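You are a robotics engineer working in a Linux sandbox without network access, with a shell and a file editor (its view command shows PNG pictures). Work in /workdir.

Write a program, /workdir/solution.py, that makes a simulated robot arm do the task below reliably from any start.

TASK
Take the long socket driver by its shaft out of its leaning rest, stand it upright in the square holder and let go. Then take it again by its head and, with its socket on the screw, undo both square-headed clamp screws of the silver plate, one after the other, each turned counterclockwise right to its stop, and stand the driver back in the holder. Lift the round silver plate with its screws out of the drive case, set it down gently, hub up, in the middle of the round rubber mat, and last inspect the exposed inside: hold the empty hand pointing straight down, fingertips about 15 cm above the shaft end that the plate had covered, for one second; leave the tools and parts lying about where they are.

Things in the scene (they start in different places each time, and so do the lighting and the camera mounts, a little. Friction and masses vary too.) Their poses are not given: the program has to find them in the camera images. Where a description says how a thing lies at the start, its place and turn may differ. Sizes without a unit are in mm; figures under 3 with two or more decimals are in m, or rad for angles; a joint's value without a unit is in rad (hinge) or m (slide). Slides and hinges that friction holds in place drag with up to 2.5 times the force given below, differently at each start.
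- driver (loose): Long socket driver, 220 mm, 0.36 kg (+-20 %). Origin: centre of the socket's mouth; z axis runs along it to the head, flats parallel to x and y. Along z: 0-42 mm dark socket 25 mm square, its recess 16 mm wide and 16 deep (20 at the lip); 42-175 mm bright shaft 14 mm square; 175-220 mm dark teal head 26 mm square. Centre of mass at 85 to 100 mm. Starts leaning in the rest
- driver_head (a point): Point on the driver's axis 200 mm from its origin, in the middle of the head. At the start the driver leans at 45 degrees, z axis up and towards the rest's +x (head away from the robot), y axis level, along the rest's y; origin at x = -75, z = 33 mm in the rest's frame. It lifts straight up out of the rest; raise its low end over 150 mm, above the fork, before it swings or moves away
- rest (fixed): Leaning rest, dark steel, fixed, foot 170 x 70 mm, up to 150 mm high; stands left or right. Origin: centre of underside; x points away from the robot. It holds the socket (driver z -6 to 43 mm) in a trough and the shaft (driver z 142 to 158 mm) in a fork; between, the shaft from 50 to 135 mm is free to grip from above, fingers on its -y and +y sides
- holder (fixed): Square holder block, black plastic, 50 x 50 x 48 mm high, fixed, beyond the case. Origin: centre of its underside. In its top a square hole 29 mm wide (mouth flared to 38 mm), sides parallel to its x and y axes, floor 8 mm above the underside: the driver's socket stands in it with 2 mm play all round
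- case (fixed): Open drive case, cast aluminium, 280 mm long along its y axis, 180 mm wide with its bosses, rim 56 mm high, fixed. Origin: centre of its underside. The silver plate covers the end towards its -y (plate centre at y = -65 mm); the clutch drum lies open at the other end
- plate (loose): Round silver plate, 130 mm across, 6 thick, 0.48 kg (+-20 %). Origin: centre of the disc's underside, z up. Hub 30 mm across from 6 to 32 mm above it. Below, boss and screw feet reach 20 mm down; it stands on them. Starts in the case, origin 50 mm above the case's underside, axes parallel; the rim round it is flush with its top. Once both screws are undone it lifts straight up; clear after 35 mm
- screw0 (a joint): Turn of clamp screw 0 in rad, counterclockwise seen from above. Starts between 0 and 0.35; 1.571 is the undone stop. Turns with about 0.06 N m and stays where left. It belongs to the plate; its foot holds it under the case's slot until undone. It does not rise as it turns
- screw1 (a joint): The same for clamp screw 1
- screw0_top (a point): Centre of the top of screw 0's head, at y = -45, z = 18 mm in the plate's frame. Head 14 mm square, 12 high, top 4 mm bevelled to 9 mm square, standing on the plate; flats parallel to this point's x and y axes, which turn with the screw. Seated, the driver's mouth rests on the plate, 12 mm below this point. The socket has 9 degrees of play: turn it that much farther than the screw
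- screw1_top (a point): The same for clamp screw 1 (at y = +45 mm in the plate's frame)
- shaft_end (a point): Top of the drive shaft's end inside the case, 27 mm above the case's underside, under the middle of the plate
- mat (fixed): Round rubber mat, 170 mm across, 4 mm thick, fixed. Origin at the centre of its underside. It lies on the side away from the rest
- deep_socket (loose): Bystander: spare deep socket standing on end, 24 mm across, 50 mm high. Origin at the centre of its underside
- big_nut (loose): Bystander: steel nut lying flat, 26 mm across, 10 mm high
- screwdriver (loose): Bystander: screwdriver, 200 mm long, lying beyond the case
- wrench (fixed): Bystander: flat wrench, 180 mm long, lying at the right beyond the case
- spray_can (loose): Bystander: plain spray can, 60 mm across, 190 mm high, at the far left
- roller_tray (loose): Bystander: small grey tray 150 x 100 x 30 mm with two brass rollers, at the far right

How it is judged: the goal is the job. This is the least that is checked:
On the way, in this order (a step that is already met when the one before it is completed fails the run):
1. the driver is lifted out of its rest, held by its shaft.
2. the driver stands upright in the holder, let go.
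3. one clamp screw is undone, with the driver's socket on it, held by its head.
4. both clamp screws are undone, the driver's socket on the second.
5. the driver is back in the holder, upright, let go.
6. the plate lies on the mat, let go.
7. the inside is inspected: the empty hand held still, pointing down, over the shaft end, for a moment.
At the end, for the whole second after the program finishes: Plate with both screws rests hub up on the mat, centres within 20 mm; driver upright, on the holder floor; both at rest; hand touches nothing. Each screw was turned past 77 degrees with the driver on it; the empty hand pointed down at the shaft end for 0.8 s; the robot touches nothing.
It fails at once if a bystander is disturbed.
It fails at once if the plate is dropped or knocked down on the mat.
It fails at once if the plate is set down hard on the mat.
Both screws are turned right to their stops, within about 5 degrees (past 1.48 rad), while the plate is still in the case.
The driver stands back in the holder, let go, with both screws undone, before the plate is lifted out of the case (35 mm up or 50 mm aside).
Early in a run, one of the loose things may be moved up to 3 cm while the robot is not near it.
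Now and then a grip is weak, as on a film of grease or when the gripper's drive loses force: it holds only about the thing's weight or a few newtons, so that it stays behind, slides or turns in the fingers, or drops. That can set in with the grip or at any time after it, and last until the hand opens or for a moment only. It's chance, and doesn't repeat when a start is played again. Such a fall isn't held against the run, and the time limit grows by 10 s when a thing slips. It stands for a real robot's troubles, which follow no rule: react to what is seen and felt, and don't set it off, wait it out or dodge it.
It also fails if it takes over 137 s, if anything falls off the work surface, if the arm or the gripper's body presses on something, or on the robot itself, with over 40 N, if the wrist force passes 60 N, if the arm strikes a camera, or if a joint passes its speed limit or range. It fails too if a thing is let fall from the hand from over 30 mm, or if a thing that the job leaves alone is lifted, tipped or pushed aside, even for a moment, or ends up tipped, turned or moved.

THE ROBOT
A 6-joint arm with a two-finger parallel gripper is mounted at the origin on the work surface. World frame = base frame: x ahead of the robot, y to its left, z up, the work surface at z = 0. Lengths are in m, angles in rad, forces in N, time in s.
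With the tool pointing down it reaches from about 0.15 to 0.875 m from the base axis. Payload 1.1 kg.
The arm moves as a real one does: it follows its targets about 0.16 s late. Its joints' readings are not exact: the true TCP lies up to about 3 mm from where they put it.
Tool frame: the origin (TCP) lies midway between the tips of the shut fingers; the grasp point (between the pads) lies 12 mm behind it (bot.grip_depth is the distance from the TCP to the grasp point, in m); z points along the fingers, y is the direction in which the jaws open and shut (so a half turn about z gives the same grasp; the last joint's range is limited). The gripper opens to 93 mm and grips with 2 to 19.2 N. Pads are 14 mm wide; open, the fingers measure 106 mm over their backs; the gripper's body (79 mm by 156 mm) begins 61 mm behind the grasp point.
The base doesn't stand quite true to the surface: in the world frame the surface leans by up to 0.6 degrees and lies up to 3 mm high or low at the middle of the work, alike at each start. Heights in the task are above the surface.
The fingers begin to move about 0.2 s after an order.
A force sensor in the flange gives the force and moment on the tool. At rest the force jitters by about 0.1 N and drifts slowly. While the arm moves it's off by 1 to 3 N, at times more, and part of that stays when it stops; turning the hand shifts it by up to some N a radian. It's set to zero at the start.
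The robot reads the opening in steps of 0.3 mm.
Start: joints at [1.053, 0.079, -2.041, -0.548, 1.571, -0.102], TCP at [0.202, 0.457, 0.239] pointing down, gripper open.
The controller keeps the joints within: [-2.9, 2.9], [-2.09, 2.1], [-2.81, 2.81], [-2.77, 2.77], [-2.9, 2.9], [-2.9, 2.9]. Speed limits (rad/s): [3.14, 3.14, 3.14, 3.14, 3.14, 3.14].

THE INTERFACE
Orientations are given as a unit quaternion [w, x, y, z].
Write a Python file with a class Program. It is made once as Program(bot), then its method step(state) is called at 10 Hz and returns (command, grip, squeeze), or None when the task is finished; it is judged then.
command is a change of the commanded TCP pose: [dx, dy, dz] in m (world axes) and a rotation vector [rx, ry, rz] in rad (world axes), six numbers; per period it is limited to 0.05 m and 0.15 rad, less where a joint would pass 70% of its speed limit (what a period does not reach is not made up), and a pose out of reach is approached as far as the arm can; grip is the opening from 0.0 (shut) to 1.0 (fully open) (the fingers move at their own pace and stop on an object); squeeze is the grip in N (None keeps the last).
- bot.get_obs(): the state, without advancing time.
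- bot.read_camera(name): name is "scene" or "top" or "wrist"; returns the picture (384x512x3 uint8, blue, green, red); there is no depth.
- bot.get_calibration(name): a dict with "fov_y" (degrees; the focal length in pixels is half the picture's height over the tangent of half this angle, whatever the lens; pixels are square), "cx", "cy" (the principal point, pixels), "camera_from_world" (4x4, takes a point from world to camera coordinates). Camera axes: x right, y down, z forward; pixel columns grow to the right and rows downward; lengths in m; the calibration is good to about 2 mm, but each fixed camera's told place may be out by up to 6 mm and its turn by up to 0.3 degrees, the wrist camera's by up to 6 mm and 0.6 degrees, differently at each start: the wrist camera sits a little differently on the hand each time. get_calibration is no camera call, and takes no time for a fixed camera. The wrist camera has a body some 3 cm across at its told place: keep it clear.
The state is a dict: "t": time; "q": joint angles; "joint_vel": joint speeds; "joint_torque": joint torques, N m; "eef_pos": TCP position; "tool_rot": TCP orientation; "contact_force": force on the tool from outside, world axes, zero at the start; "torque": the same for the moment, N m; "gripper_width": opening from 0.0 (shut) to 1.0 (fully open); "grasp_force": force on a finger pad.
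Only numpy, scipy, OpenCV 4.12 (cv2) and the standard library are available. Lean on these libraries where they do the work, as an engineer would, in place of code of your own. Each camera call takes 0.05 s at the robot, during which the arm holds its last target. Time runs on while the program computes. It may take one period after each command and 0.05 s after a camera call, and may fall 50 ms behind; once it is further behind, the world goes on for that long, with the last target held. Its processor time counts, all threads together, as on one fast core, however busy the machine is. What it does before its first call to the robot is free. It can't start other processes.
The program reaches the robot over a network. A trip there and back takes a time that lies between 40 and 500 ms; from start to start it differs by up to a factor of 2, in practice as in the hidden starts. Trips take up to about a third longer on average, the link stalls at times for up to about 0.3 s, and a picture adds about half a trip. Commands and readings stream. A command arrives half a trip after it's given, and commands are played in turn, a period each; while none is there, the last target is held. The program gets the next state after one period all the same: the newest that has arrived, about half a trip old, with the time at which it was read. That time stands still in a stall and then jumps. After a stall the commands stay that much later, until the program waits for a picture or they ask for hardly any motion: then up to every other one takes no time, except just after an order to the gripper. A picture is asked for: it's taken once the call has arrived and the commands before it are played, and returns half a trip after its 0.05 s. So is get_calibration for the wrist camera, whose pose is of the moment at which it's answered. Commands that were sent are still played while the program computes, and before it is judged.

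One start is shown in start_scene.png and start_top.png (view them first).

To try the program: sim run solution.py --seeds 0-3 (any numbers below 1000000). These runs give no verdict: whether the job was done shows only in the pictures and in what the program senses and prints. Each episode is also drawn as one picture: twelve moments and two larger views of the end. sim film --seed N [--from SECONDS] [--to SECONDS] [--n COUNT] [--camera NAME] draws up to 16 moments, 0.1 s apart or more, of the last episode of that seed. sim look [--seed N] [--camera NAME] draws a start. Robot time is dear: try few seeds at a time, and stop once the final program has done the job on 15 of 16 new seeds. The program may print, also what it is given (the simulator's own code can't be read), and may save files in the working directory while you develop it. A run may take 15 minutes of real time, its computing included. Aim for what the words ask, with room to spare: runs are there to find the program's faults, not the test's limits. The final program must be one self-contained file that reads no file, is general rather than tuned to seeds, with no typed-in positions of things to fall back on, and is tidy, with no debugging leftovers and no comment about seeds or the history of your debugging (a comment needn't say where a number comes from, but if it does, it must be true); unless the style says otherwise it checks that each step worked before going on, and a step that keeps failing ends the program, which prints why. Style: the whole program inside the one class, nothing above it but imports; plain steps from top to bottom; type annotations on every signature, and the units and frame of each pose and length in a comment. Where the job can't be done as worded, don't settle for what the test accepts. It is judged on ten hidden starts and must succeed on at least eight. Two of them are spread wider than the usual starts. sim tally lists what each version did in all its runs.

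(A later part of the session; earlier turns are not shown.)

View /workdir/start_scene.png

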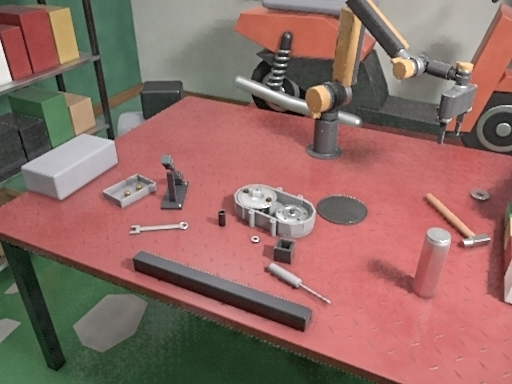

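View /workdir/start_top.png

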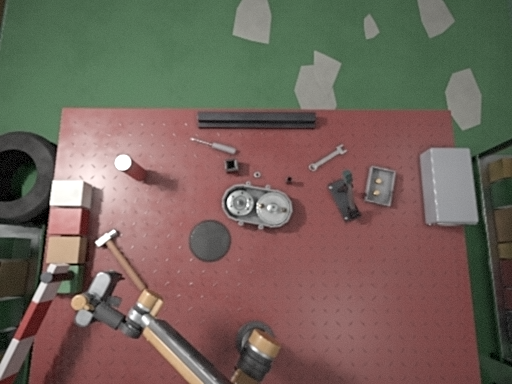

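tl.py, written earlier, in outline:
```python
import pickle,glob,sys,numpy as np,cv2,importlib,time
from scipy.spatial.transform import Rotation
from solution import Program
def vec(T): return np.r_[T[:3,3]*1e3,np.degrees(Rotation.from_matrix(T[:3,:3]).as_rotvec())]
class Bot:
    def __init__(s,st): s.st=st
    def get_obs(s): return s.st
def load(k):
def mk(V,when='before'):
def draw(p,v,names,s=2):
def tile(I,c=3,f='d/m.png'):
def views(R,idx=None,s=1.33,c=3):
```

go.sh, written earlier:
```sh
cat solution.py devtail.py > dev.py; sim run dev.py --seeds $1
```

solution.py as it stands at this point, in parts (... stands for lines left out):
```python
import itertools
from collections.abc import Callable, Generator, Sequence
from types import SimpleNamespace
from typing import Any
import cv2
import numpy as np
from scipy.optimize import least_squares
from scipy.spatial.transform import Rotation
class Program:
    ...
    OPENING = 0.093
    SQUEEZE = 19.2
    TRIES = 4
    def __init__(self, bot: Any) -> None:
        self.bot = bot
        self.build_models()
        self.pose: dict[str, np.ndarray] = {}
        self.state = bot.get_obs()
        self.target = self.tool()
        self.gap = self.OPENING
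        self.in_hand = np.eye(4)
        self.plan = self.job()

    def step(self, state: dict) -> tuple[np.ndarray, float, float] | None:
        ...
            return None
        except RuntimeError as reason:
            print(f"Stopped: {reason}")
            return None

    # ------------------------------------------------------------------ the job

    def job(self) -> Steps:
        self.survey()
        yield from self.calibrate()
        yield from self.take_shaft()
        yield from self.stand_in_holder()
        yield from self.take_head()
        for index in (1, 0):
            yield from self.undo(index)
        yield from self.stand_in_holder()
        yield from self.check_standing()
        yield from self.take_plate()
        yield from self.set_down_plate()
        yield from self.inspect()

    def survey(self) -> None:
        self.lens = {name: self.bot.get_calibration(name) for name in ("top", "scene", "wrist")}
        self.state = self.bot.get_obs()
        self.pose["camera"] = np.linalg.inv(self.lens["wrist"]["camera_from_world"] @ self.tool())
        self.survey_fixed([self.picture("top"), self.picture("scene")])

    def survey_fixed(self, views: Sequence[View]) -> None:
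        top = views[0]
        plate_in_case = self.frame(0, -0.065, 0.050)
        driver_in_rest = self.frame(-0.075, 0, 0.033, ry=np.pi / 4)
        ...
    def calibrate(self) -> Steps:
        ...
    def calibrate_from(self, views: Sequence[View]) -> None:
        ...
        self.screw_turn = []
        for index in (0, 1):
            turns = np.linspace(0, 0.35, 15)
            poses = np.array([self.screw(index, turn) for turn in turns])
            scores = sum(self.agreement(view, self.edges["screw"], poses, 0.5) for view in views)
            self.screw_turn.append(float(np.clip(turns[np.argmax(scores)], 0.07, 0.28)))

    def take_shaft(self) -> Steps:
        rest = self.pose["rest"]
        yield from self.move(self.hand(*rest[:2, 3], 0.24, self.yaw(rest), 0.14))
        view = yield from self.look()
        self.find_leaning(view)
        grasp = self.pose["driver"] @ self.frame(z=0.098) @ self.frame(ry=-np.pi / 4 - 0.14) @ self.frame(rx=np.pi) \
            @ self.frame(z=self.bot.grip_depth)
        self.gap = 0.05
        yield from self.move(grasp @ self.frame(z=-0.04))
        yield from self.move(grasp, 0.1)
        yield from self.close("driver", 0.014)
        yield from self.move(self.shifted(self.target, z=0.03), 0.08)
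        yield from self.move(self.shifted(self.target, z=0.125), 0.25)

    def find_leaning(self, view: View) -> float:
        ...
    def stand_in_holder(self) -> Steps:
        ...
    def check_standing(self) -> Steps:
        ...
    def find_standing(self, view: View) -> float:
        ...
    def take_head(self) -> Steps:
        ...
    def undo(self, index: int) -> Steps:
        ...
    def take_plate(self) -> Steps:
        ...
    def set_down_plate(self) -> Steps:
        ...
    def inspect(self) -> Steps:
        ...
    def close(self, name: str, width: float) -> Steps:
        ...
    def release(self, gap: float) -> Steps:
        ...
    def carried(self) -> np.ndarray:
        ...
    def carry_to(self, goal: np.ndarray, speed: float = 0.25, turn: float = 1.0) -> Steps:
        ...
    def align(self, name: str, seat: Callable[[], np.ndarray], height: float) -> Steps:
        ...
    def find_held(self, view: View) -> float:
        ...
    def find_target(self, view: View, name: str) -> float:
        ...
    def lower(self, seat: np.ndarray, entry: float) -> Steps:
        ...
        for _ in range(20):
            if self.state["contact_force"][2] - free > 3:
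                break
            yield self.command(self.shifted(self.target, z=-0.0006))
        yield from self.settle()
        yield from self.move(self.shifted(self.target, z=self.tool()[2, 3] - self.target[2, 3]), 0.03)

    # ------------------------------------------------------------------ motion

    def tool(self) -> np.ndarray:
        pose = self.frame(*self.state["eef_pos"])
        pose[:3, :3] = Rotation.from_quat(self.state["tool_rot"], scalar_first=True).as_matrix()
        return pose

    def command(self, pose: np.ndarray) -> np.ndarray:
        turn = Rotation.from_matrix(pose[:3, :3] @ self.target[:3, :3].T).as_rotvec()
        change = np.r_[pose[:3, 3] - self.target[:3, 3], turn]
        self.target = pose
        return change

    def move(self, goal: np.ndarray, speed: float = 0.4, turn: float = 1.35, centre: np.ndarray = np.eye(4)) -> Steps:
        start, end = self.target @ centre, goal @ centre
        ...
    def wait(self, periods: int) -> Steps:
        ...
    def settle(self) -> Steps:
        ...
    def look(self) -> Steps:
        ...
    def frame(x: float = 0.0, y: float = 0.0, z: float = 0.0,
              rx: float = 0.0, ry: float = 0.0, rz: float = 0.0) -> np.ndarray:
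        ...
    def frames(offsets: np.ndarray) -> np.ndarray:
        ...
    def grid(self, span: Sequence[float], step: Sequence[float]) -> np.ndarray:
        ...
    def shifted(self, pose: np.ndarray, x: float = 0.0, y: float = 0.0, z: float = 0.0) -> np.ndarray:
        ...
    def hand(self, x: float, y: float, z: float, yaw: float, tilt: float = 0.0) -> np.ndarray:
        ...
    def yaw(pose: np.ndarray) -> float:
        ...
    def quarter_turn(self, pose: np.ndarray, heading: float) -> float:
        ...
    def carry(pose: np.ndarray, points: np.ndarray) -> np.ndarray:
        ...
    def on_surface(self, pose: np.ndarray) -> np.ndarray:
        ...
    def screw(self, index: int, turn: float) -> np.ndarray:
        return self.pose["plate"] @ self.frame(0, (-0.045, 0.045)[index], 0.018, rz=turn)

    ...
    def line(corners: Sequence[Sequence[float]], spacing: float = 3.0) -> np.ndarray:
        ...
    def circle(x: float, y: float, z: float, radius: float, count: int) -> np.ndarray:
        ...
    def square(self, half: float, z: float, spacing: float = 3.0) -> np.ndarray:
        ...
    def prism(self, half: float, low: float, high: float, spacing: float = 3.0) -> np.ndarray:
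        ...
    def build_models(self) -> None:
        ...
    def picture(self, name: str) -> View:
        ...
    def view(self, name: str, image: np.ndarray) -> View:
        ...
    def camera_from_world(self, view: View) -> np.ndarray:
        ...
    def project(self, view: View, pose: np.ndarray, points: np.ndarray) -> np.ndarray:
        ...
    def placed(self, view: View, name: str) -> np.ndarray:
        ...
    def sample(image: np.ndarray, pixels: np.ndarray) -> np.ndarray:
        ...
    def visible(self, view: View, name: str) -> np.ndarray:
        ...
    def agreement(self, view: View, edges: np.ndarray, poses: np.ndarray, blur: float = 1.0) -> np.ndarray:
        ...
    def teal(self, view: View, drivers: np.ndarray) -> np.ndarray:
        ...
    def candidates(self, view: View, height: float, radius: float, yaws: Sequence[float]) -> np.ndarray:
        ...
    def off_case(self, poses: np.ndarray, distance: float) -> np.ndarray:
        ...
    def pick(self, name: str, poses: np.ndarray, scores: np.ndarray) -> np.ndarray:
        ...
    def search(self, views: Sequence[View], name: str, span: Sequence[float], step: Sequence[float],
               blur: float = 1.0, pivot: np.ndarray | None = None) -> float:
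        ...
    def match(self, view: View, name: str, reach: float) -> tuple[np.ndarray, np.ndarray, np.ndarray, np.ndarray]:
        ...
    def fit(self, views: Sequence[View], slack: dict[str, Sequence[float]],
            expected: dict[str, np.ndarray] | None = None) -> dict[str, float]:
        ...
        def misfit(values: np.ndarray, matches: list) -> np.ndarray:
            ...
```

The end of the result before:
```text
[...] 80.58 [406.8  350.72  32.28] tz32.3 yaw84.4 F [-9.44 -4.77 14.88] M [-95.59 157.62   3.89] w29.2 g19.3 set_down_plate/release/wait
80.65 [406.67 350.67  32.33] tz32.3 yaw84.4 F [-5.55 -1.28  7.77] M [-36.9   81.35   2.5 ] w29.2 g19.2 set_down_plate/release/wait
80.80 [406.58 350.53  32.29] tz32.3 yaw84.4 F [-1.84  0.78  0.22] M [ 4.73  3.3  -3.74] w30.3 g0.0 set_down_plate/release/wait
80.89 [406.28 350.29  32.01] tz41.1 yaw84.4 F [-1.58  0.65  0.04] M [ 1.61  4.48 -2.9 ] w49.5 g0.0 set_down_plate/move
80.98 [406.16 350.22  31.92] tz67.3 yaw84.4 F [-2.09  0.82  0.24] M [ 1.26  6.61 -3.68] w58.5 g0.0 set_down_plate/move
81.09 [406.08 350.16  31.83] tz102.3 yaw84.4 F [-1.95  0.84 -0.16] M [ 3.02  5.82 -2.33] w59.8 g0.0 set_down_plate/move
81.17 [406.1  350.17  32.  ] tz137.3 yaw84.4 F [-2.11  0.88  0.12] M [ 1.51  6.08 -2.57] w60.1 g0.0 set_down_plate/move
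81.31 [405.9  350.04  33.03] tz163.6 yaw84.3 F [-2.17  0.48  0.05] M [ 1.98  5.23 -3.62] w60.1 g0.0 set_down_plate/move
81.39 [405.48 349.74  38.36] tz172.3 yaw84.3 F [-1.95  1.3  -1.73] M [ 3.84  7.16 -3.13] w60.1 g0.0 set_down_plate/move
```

```bash
cd /workdir; cat > t6.py <<'E'
from tl import *
R=load(-1);I=[]
for i in (6,7,9,10,11):
    p,v=mk(R['V'][i],'after');o=draw(p,v,['driver'],5);o=np.clip(255*(o/255.)**.6,0,255).astype(np.uint8);I.append(o[650:1750,800:1450]);print(vec(np.linalg.inv(v.tool)@p.pose['driver']))
p,v=mk(R['V'][5],'after');I.append(cv2.resize(draw(p,v,['driver'],3)[:1100,:900],(650,1100)))
tile(I,3)
C=np.linalg.inv(p.camera_from_world(v)@p.pose['driver'])
col=v.colour[:,150,1]
for r in range(0,185):
    d=C[:3,:3]@np.r_[(np.array([150,r])-v.centre)/v.focal,1];P=C[:3,3]+d*(-.013-C[0,3])/d[0]
    if abs(col[r+1]-col[r-1])>18:print(r,P*1e3,col[r+1]-col[r-1])
E
python3 t6.py
```

View /workdir/d/m.png

```text
[-26.72  -0.08 240.14 179.48   8.59   9.5 ]
[ -3.14  -0.17 188.29 179.84  -0.43   0.2 ]
[  -1.13   -0.67  189.66 -179.85    0.81    1.08]
[  -0.73   -0.44  190.61 -179.94    1.01    1.  ]
[   0.5    -1.43  263.5  -179.75   -3.84    0.  ]
0 [-13.    -5.7  212.13] 87.43211
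4 [-13.    -5.56 211.64] -19.757309
20 [-13.    -4.99 209.6 ] 40.825294
21 [-13.    -4.95 209.47] 41.878586
22 [-13.    -4.92 209.34] 23.966507
61 [-13.    -3.31 203.59] 31.585388
62 [-13.    -3.26 203.43] 32.20166
63 [-13.    -3.22 203.27] 18.05986
124 [-13.     0.12 191.37] -20.3087
125 [-13.     0.19 191.13] -34.932587
126 [-13.     0.25 190.9 ] -25.839134
136 [-13.     0.93 188.47] 23.665222
137 [-13.     1.   188.22] 28.907822
138 [-13.     1.07 187.97] 22.78592
149 [-13.     1.89 185.07] -25.799805
150 [-13.     1.96 184.8 ] -23.787666
158 [-13.     2.6  182.54] 23.068642
159 [-13.     2.68 182.24] 23.410324
179 [-13.     4.44 175.95] -19.971252
180 [-13.     4.54 175.61] -18.247345
```

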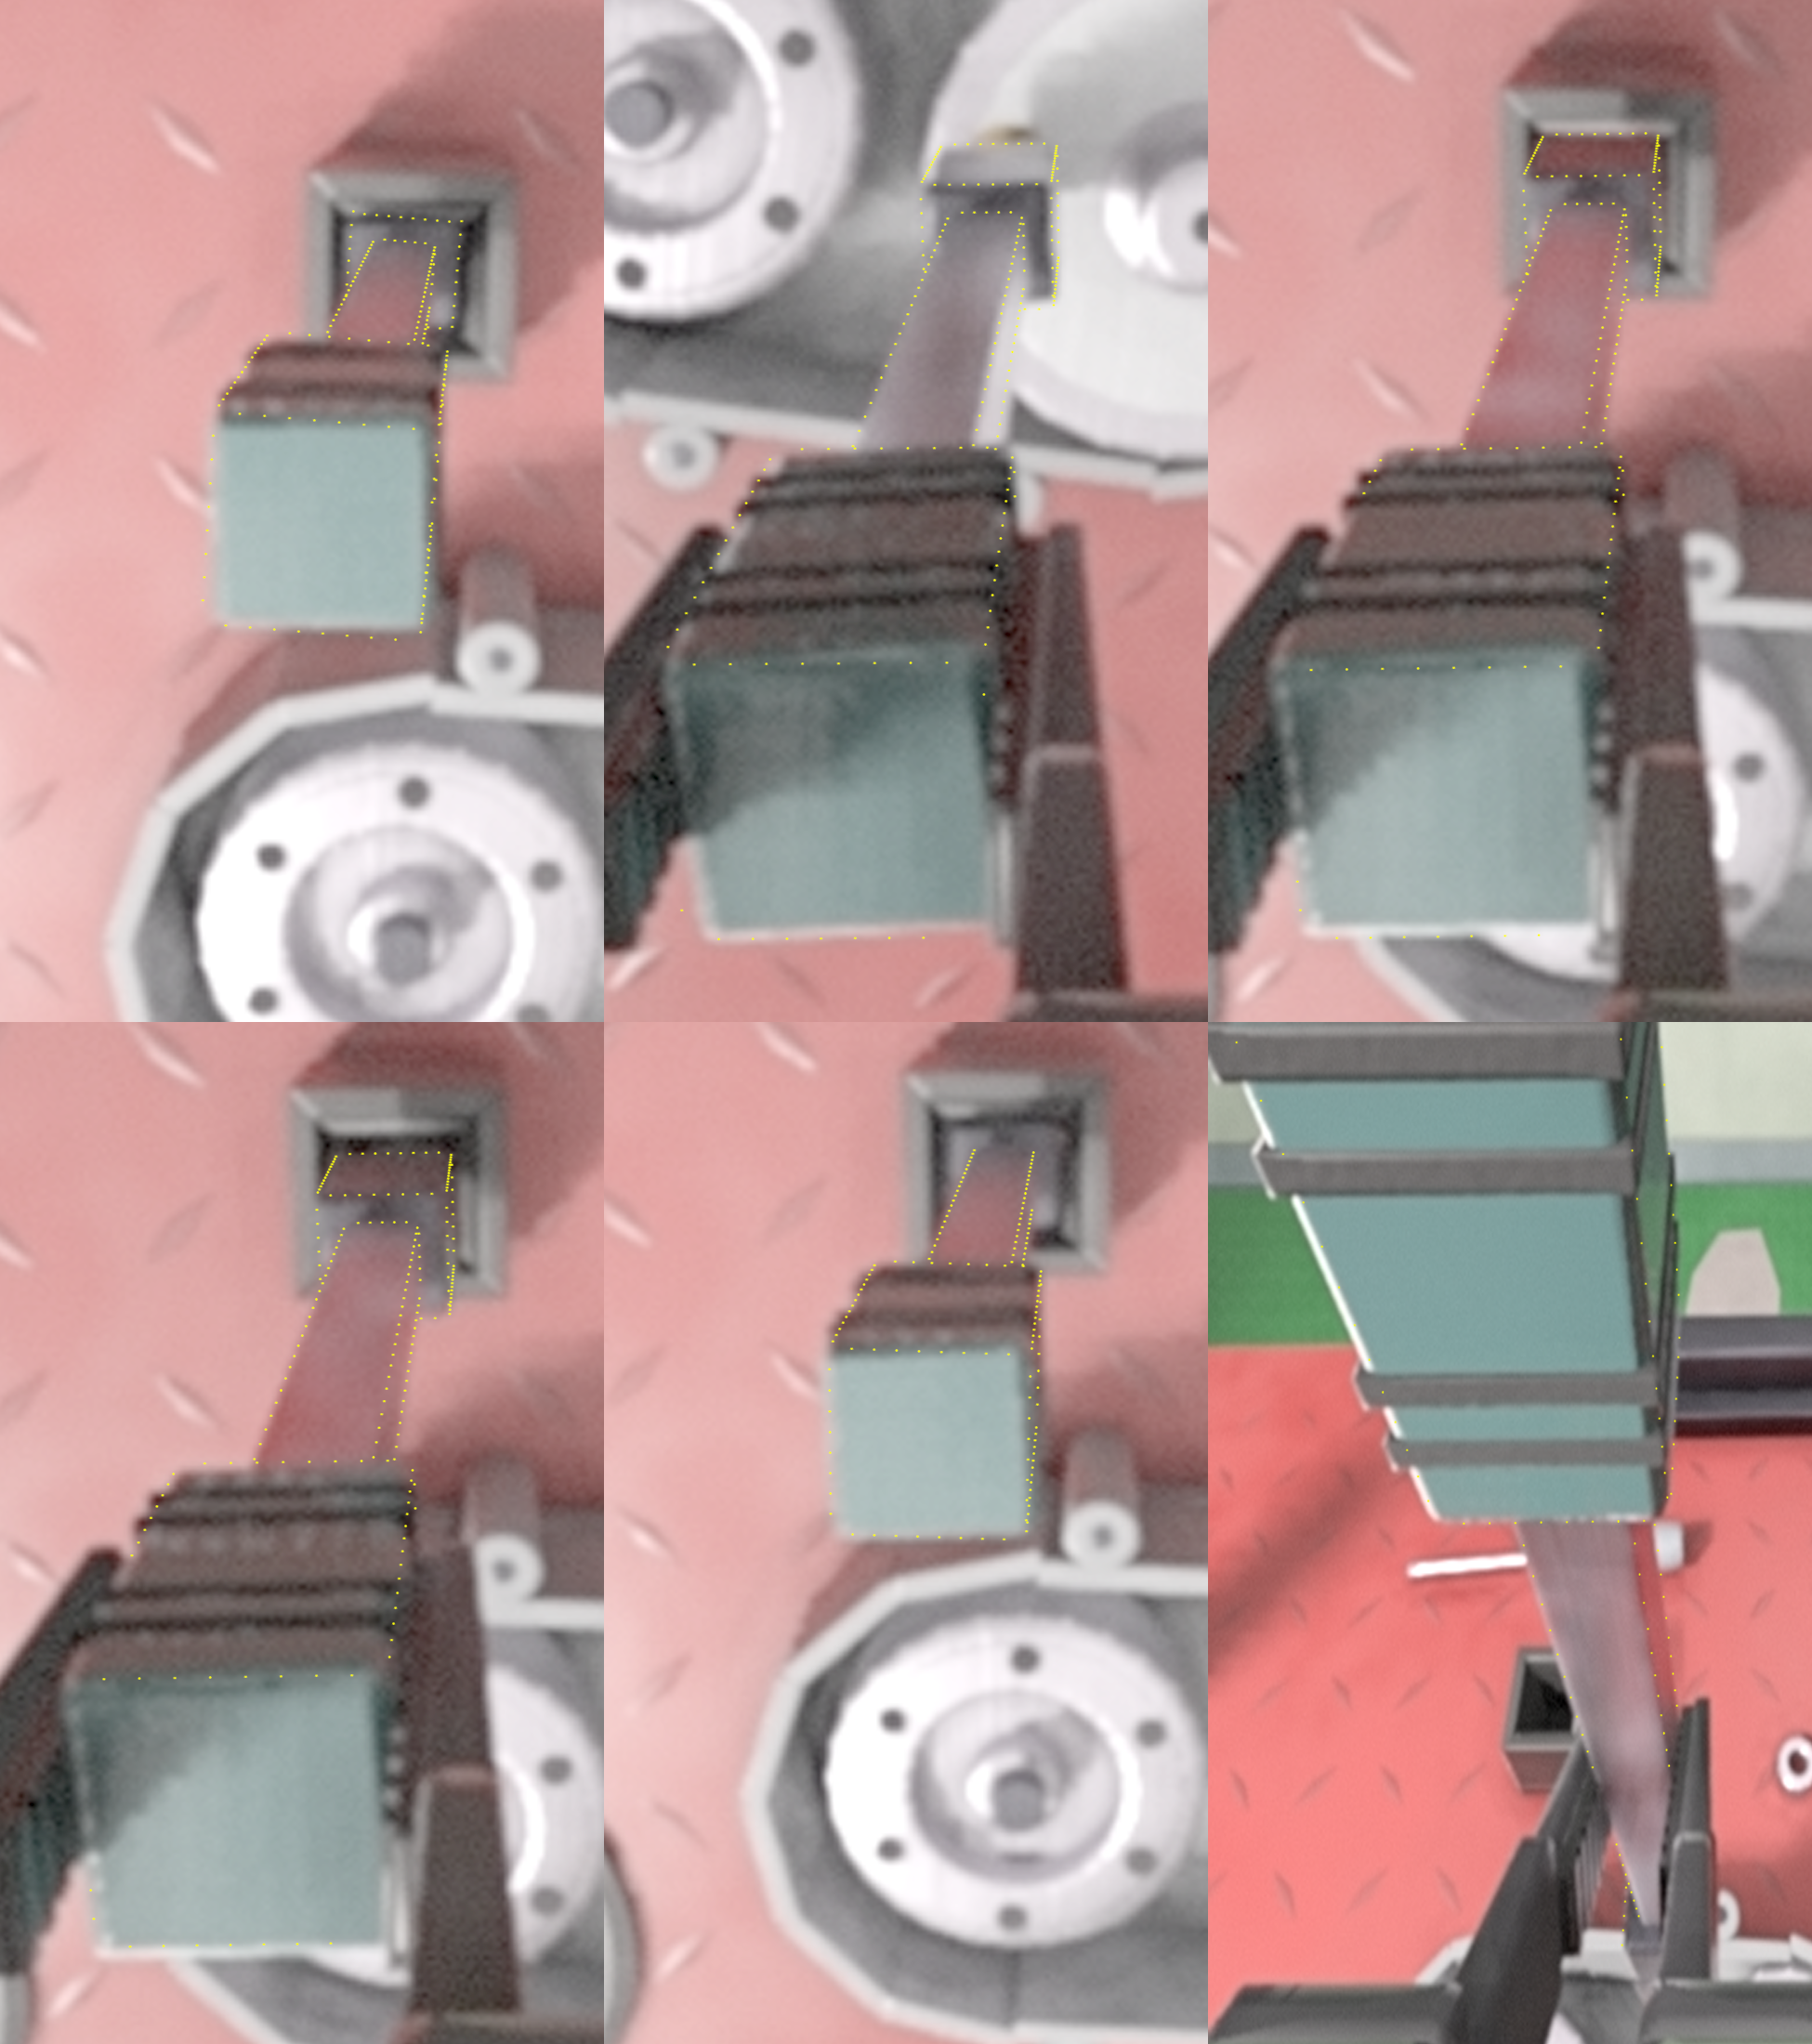

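```bash
cd /workdir; python3 - <<'E'
s=open('solution.py').read()
a=s.index("    def job("); b=s.index("    def survey(")
s=s[:a]+'''    def job(self) -> Steps:
        self.survey()
        yield from self.calibrate()
        yield from self.attempt("standing the driver in the holder", self.stand_driver)
        yield from self.attempt("undoing screw 1", self.undo, 1)
        yield from self.attempt("undoing screw 0", self.undo, 0)
        yield from self.attempt("putting the driver back", self.stand_driver)
        yield from self.attempt("moving the plate to the mat", self.move_plate)
        yield from self.attempt("inspecting the inside", self.inspect)

    def attempt(self, title: str, action: Callable[..., Steps], *arguments: int) -> Steps:
        for _ in range(self.TRIES):
            try:
                return (yield from action(*arguments))
            except self.Setback as setback:
                print(f"{self.state['t']:.1f} s, {title}: {setback}")
        raise RuntimeError(f"{title} failed {self.TRIES} times")

'''+s[b:]
a=s.index("    def take_shaft("); b=s.index("    # ------------------------------------------------------------------ motion")
s=s[:a]+'''    def stand_driver(self) -> Steps:
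        if self.grip is None:
            yield from self.find_driver()
            if self.driver_in_holder():
                return
            yield from (self.take_head() if self.upright("driver") else self.take_shaft())
        yield from self.put_in_holder()
        yield from self.find_driver()
        if not self.driver_in_holder():
            raise self.Setback("the driver does not stand in the holder")

    def find_driver(self) -> Steps:
        self.gap = self.OPENING
        driver = self.pose["driver"]
        if self.upright("driver"):
            x, y, top = (driver @ self.frame(z=0.22))[:3, 3]
            yaw = self.yaw(driver) + self.quarter_turn(driver, np.arctan2(y, x))
            if self.target[2, 3] < top + 0.015:
                yield from self.move(self.hand(*self.target[:2, 3], top + 0.04, yaw))
            yield from self.move(self.hand(x, y, top + 0.04, yaw))
            self.sight = yield from self.look()
            support = self.fit_standing(self.sight)
        else:
            yield from self.move(self.hand(*self.target[:2, 3], max(self.target[2, 3], 0.24), self.yaw(self.target)))
            yield from self.move(self.hand(*self.pose["rest"][:2, 3], 0.24, self.yaw(self.pose["rest"]), 0.14))
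            self.sight = yield from self.look()
            support = self.fit_leaning(self.sight)
        if support < 0.62:
            raise RuntimeError("the driver is lost")

    def take_shaft(self) -> Steps:
        grasp = self.pose["driver"] @ self.frame(z=0.098, ry=-np.pi / 4 - 0.14) @ self.frame(rx=np.pi) \\
            @ self.frame(z=self.bot.grip_depth)
        self.gap = 0.05
        yield from self.move(grasp @ self.frame(z=-0.03), 0.25)
        yield from self.move(grasp, 0.08)
        yield from self.close("driver", "shaft")
        yield from self.move(self.shifted(self.target, z=0.025), 0.06)
        yield from self.move(self.shifted(self.target, z=0.125), 0.2)

    def take_head(self) -> Steps:
        self.pose["driver"] = self.pose["driver"] @ self.frame(rz=self.quarter_turn(self.pose["driver"], self.yaw(self.target)))
        self.gap = 0.05
        yield from self.move(self.pose["driver"] @ self.frame(z=0.194 - self.bot.grip_depth, rx=np.pi), 0.12)
        yield from self.close("driver", "head")
        yield from self.move(self.shifted(self.target, z=0.105 - self.carried()[2, 3]), 0.12)

    def put_in_holder(self) -> Steps:
        x, y = self.pose["holder"][:2, 3]
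        quarter = self.quarter_turn(self.pose["holder"] @ np.linalg.inv(self.in_hand), np.arctan2(y, x))
        seat = self.frame(z=0.008, rz=quarter)
        if self.grip == "shaft":
            side = np.sign(self.carried()[1, 3] - y)
            yield from self.carry_to(self.shifted(self.pose["holder"] @ seat, -0.13, 0.11 * side, 0.16))
            view = yield from self.look()
            self.fit_held(view)
            self.fit_target(view, "holder")
            yield from self.carry_to(self.shifted(self.pose["holder"] @ seat, z=0.15))
            yield from self.carry_to(self.shifted(self.pose["holder"] @ seat, z=0.05), 0.2)
        else:
            yield from self.carry_to(self.shifted(self.pose["holder"] @ seat, z=0.095))
            yield from self.align("holder", seat, 0.052)
        yield from self.lower(self.pose["holder"] @ seat, 0.028)
        self.pose["driver"] = self.pose["holder"] @ seat
        yield from self.release()
        yield from self.move(self.target @ self.frame(z=-0.06))

    def undo(self, index: int) -> Steps:
        if self.grip != "head":
            if self.grip is None and self.sight is None:
                yield from self.find_driver()
            if self.grip or not self.upright("driver"):
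                yield from self.stand_driver()
            yield from self.take_head()
        start = self.screw_turn[index]
        x, y = self.screw(index, 0)[:2, 3]
        quarter = self.quarter_turn(self.screw(index, start), np.arctan2(y, x) - np.pi / 4)
        seat = self.frame(0, self.SCREW_Y[index], 0.006, rz=start + quarter)
        yield from self.carry_to(self.shifted(self.pose["plate"] @ seat, z=0.045))
        yield from self.align("plate", seat, 0.020)
        yield from self.lower(self.pose["plate"] @ seat, 0.004)
        yield from self.turn_screw(np.pi / 2 - start)
        yield from self.move(self.shifted(self.target, z=0.045), 0.08)

    def turn_screw(self, angle: float) -> Steps:
        origin = self.carried()
        self.pose["driver"] = origin
        yield from self.carry_to(origin @ self.frame(rz=angle), turn=0.8)
        yield from self.settle()
        torques = [self.state["torque"][2]] * 3
        for extra in np.arange(0.02, 0.62, 0.02):
            yield self.command(origin @ self.frame(rz=angle + extra) @ np.linalg.inv(self.in_hand))
            torques.append(self.state["torque"][2])
            if extra > 0.25 and np.median(torques[:8]) - np.mean(torques[-2:]) > 0.10:
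                break
        yield from self.settle()
        pushing = self.state["torque"][2]
        yield from self.carry_to(origin @ self.frame(rz=angle + 0.08), turn=0.6)
        yield from self.settle()
        print("turn", round(extra, 2), np.round([np.median(torques[:8]), pushing, self.state["torque"][2]], 3))

    def move_plate(self) -> Steps:
        if self.grip is None:
            yield from self.take_plate()
        seat = self.on_surface(self.pose["mat"])
        seat = seat @ self.frame(z=0.024, rz=self.yaw(self.carried()) - self.yaw(seat))
        yield from self.carry_to(self.shifted(seat, z=0.095))
        view = yield from self.look()
        self.pose["plate"] = self.carried()
        self.fit([view], {"plate": (0.002, 0.002, 0.002, 0.03, 0.03, 0.05)})
        self.search([view], "mat", (0.016, 0.016, 0, 0, 0, 0), (0.001,) * 6)
        self.fit([view], {"mat": (0.005, 0.005, 0.0005, 0, 0, 0)})
        seat[:2, 3] = self.pose["mat"][:2, 3]
        yield from self.carry_to(self.shifted(seat, z=0.012), 0.15)
        yield from self.lower(seat, 0.005)
        self.pose["plate"] = seat
        yield from self.release()
        yield from self.move(self.shifted(self.target, z=0.12), 0.25)
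        view = yield from self.look()
        self.fit_target(view, "plate")

    def take_plate(self) -> Steps:
        plate = self.pose["plate"]
        yaw = self.yaw(plate) + np.pi / 2 * np.sign(self.pose["mat"][1, 3] - self.pose["case"][1, 3])
        self.gap = self.OPENING
        yield from self.move(self.hand(*plate[:2, 3], self.target[2, 3], yaw))
        yield from self.move(self.hand(*plate[:2, 3], 0.12, yaw))
        view = yield from self.look()
        self.fit_target(view, "plate")
        self.gap = 0.055
        yield from self.move(self.hand(*(self.pose["plate"] @ self.frame(z=0.012))[:3, 3], yaw), 0.1)
        yield from self.close("plate", "hub")
        yield from self.move(self.shifted(self.target, z=0.03), 0.04)
        yield from self.move(self.shifted(self.target, z=0.04), 0.1)

    def inspect(self) -> Steps:
        end = self.pose["case"] @ self.frame(0, -0.065, 0.027)
        yield from self.move(self.hand(*end[:2, 3], end[2, 3] + 0.15, self.yaw(self.target)))
        yield from self.look()
        yield from self.wait(12)

    # ------------------------------------------------------------------ handling

    def upright(self, name: str) -> bool:
        return self.pose[name][2, 2] > 0.985

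    def driver_in_holder(self) -> bool:
        offset = (np.linalg.inv(self.pose["holder"]) @ self.pose["driver"])[:3, 3] - [0, 0, 0.008]
        return self.upright("driver") and np.abs(offset).max() < 0.009

    def width(self) -> float:
        return self.state["gripper_width"] * self.OPENING

    def close(self, name: str, part: str) -> Steps:
        self.sight = None
        self.gap = 0.0
        yield from self.wait(5)
        yield from self.settle()
        self.in_hand = np.linalg.inv(self.tool()) @ self.pose[name]
        self.grip = part
        self.check_grip()

    def check_grip(self) -> None:
        if self.grip and self.width() < self.WIDTH[self.grip] - 0.005:
            part, self.grip = self.grip, None
            raise self.Setback(f"the {part} is not in the fingers")

    def release(self) -> Steps:
        self.grip = None
        self.gap = 0.06
        yield from self.wait(6)

    def carried(self) -> np.ndarray:
        return self.target @ self.in_hand

    def carry_to(self, goal: np.ndarray, speed: float = 0.25, turn: float = 1.0) -> Steps:
        yield from self.move(goal @ np.linalg.inv(self.in_hand), speed, turn, self.in_hand)

    def align(self, name: str, seat: np.ndarray, height: float) -> Steps:
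        yield from self.carry_to(self.shifted(self.pose[name] @ seat, z=height), 0.12)
        for _ in range(3):
            view = yield from self.look()
            self.fit_held(view)
            self.fit_target(view, name)
            error = np.linalg.norm((self.carried() - self.pose[name] @ seat)[:2, 3])
            yield from self.carry_to(self.shifted(self.pose[name] @ seat, z=height), 0.05)
            if error < 0.003:
                return

    def lower(self, seat: np.ndarray, entry: float) -> Steps:
        free = self.state["contact_force"][2]
        yield from self.carry_to(self.shifted(seat, z=entry), 0.03)
        yield from self.settle()
        if self.state["contact_force"][2] - free > 6:
            yield from self.move(self.shifted(self.target, z=0.03), 0.06)
            raise self.Setback("blocked on the way in")
        free = self.state["contact_force"][2]
        yield from self.carry_to(self.shifted(seat, z=0.002), 0.04)
        for _ in range(30):
            if self.state["contact_force"][2] - free > 2.5:
                break
            yield self.command(self.shifted(self.target, z=-0.0004))
        else:
            raise self.Setback("no contact")
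        print("touch", self.grip, round(1e3 * (self.tool() @ self.in_hand - seat)[2, 3], 1))
        yield from self.move(self.shifted(self.target, z=self.tool()[2, 3] - self.target[2, 3]), 0.03)

    def fit_leaning(self, view: View) -> float:
        rest = self.pose["rest"]
        self.search([view], "driver", (0.024, 0.024, 0, 0, 0, 0.16), (0.002, 0.002, 1, 1, 1, 0.016), 2.0, rest)
        self.search([view], "driver", (0.004, 0.002, 0.002, 0, 0, 0.02), (0.0007, 0.0005, 0.001, 1, 1, 0.007), 1.0, rest)
        return self.fit([view], {"driver": (0.002, 0.002, 0.002, 0.015, 0.005, 0.015)})["driver"]

    def fit_standing(self, view: View) -> float:
        self.search([view], "driver", (0.007, 0.007, 0, 0, 0, 0.18), (0.0005, 0.0005, 1, 1, 1, 0.03))
        return self.fit([view], {"driver": (0.002, 0.002, 0.0007, 0.005, 0.005, 0.1)})["driver"]

    def fit_held(self, view: View) -> float:
        self.pose["driver"] = view.tool @ self.in_hand
        pads = view.tool @ self.frame(z=-self.bot.grip_depth)
        self.search([view], "driver", (0.004, 0, 0.004, 0, 0.06, 0), (0.0005, 1, 0.0005, 1, 0.004, 1), 1.0, pads)
        support = self.fit([view], {"driver": (0.003, 0.002, 0.002, 0.01, 0.02, 0.04)})["driver"]
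        self.in_hand = np.linalg.inv(view.tool) @ self.pose["driver"]
        return support

    def fit_target(self, view: View, name: str) -> float:
        known = self.pose[name]
        self.search([view], name, (0.006, 0.006, 0, 0, 0, 0.045), (0.0005, 0.0005, 1, 1, 1, 0.015))
        support = self.fit([view], {name: (0.003, 0.003, 0.0005, 0.001, 0.001, 0.02)})[name]
        if support < 0.6:
            self.pose[name] = known
        return support

'''+s[b:]
s=s.replace('''    TRIES = 4
''','''    TRIES = 4
    WIDTH = {"shaft": 0.014, "head": 0.026, "hub": 0.030}
    SCREW_Y = (-0.045, 0.045)

    class Setback(Exception):
        """A step did not work and may be tried again."""
''').replace('''        self.in_hand = np.eye(4)
''','''        self.grip: str | None = None
        self.sight = None
        self.in_hand = np.eye(4)
''').replace('''    def command(self, pose: np.ndarray) -> np.ndarray:
''','''    def command(self, pose: np.ndarray) -> np.ndarray:
        self.check_grip()
''').replace("(-0.045, 0.045)[index]","self.SCREW_Y[index]")
open('solution.py','w').write(s)
E
sh go.sh 10-15
```

```text
seed 10: ran (102.78 s, 0.99 s of it while the program computed)
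  peaks (forces smoothed over 0.04 s; joint_speed as a share of its limit): {'wrist_N': 24.93, 'joint_speed': 0.7}
  printed:
    d/r_1799214898774007.pkl
    touch shaft -1.4
    touch head 3.3
    turn 0.48 [-0.111 -0.237  0.015]
    52.3 s, undoing screw 0: blocked on the way in
    touch head 1.2
    turn 0.52 [-0.159 -0.246  0.109]
    touch head -5.7
    touch hub -4.7
seed 11: ran (97.05 s, 0.86 s of it while the program computed)
  peaks (forces smoothed over 0.04 s; joint_speed as a share of its limit): {'wrist_N': 23.23, 'joint_speed': 0.7}
  printed:
    d/r_1799214898914054.pkl
    touch shaft -1.2
    touch head -4.3
    turn 0.48 [-0.183 -0.381  0.029]
    touch head 0.4
    turn 0.46 [-0.09  -0.161  0.095]
    touch head -1.7
    touch hub 4.0
seed 12: ran (96.56 s, 0.73 s of it while the program computed)
  peaks (forces smoothed over 0.04 s; joint_speed as a share of its limit): {'wrist_N': 46.81, 'joint_speed': 0.7}
  printed:
    d/r_1799214898793516.pkl
    touch shaft -1.0
    touch head -3.2
    turn 0.54 [-0.161 -0.356  0.054]
    touch head 1.1
    turn 0.6 [ 0.053 -0.08   0.032]
    touch head -2.5
    79.8 s, moving the plate to the mat: the hub is not in the fingers
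    84.8 s, moving the plate to the mat: the hub is not in the fingers
    89.9 s, moving the plate to the mat: the hub is not in the fingers
    95.0 s, moving the plate to the mat: the hub is not in the fingers
    Stopped: moving the plate to the mat failed 4 times
seed 13: ran (99.36 s, 0.8 s of it while the program computed)
  peaks (forces smoothed over 0.04 s; joint_speed as a share of its limit): {'wrist_N': 15.1, 'joint_speed': 0.7}
  printed:
    d/r_1799214898916674.pkl
    touch shaft -0.1
    29.5 s, undoing screw 1: the head is not in the fingers
    touch head -2.0
    turn 0.6 [-0.296 -0.413  0.004]
    touch head -1.8
    turn 0.6 [-0.241 -0.325 -0.08 ]
    touch head -2.1
    touch hub 2.4
seed 14: ran (100.33 s, 0.79 s of it while the program computed)
  peaks (forces smoothed over 0.04 s; joint_speed as a share of its limit): {'wrist_N': 16.6, 'joint_speed': 0.7}
  printed:
    d/r_1799214971789108.pkl
    touch shaft -0.9
    touch head -1.9
    turn 0.48 [-0.178 -0.357  0.063]
    touch head 0.1
    turn 0.58 [-0.195 -0.313  0.14 ]
    touch head -4.4
    touch hub -4.4
seed 15: ran (100.96 s, 0.82 s of it while the program computed)
  peaks (forces smoothed over 0.04 s; joint_speed as a share of its limit): {'wrist_N': 12.9, 'joint_speed': 0.7}
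  printed:
    d/r_1799214972765289.pkl
    touch shaft -0.8
    touch head -0.6
    turn 0.6 [-0.236 -0.351 -0.094]
    touch head 0.1
    turn 0.6 [-0.252 -0.341 -0.078]
    touch head -2.1
    touch hub -3.9
seed 10 drawn, picture: /workdir/pics/film_24_10.png
seed 11 drawn, picture: /workdir/pics/film_24_11.png
seed 12 drawn, picture: /workdir/pics/film_24_12.png
seed 13 drawn, picture: /workdir/pics/film_24_13.png
seed 14 drawn, picture: /workdir/pics/film_24_14.png
seed 15 drawn, picture: /workdir/pics/film_24_15.png
6 run
```

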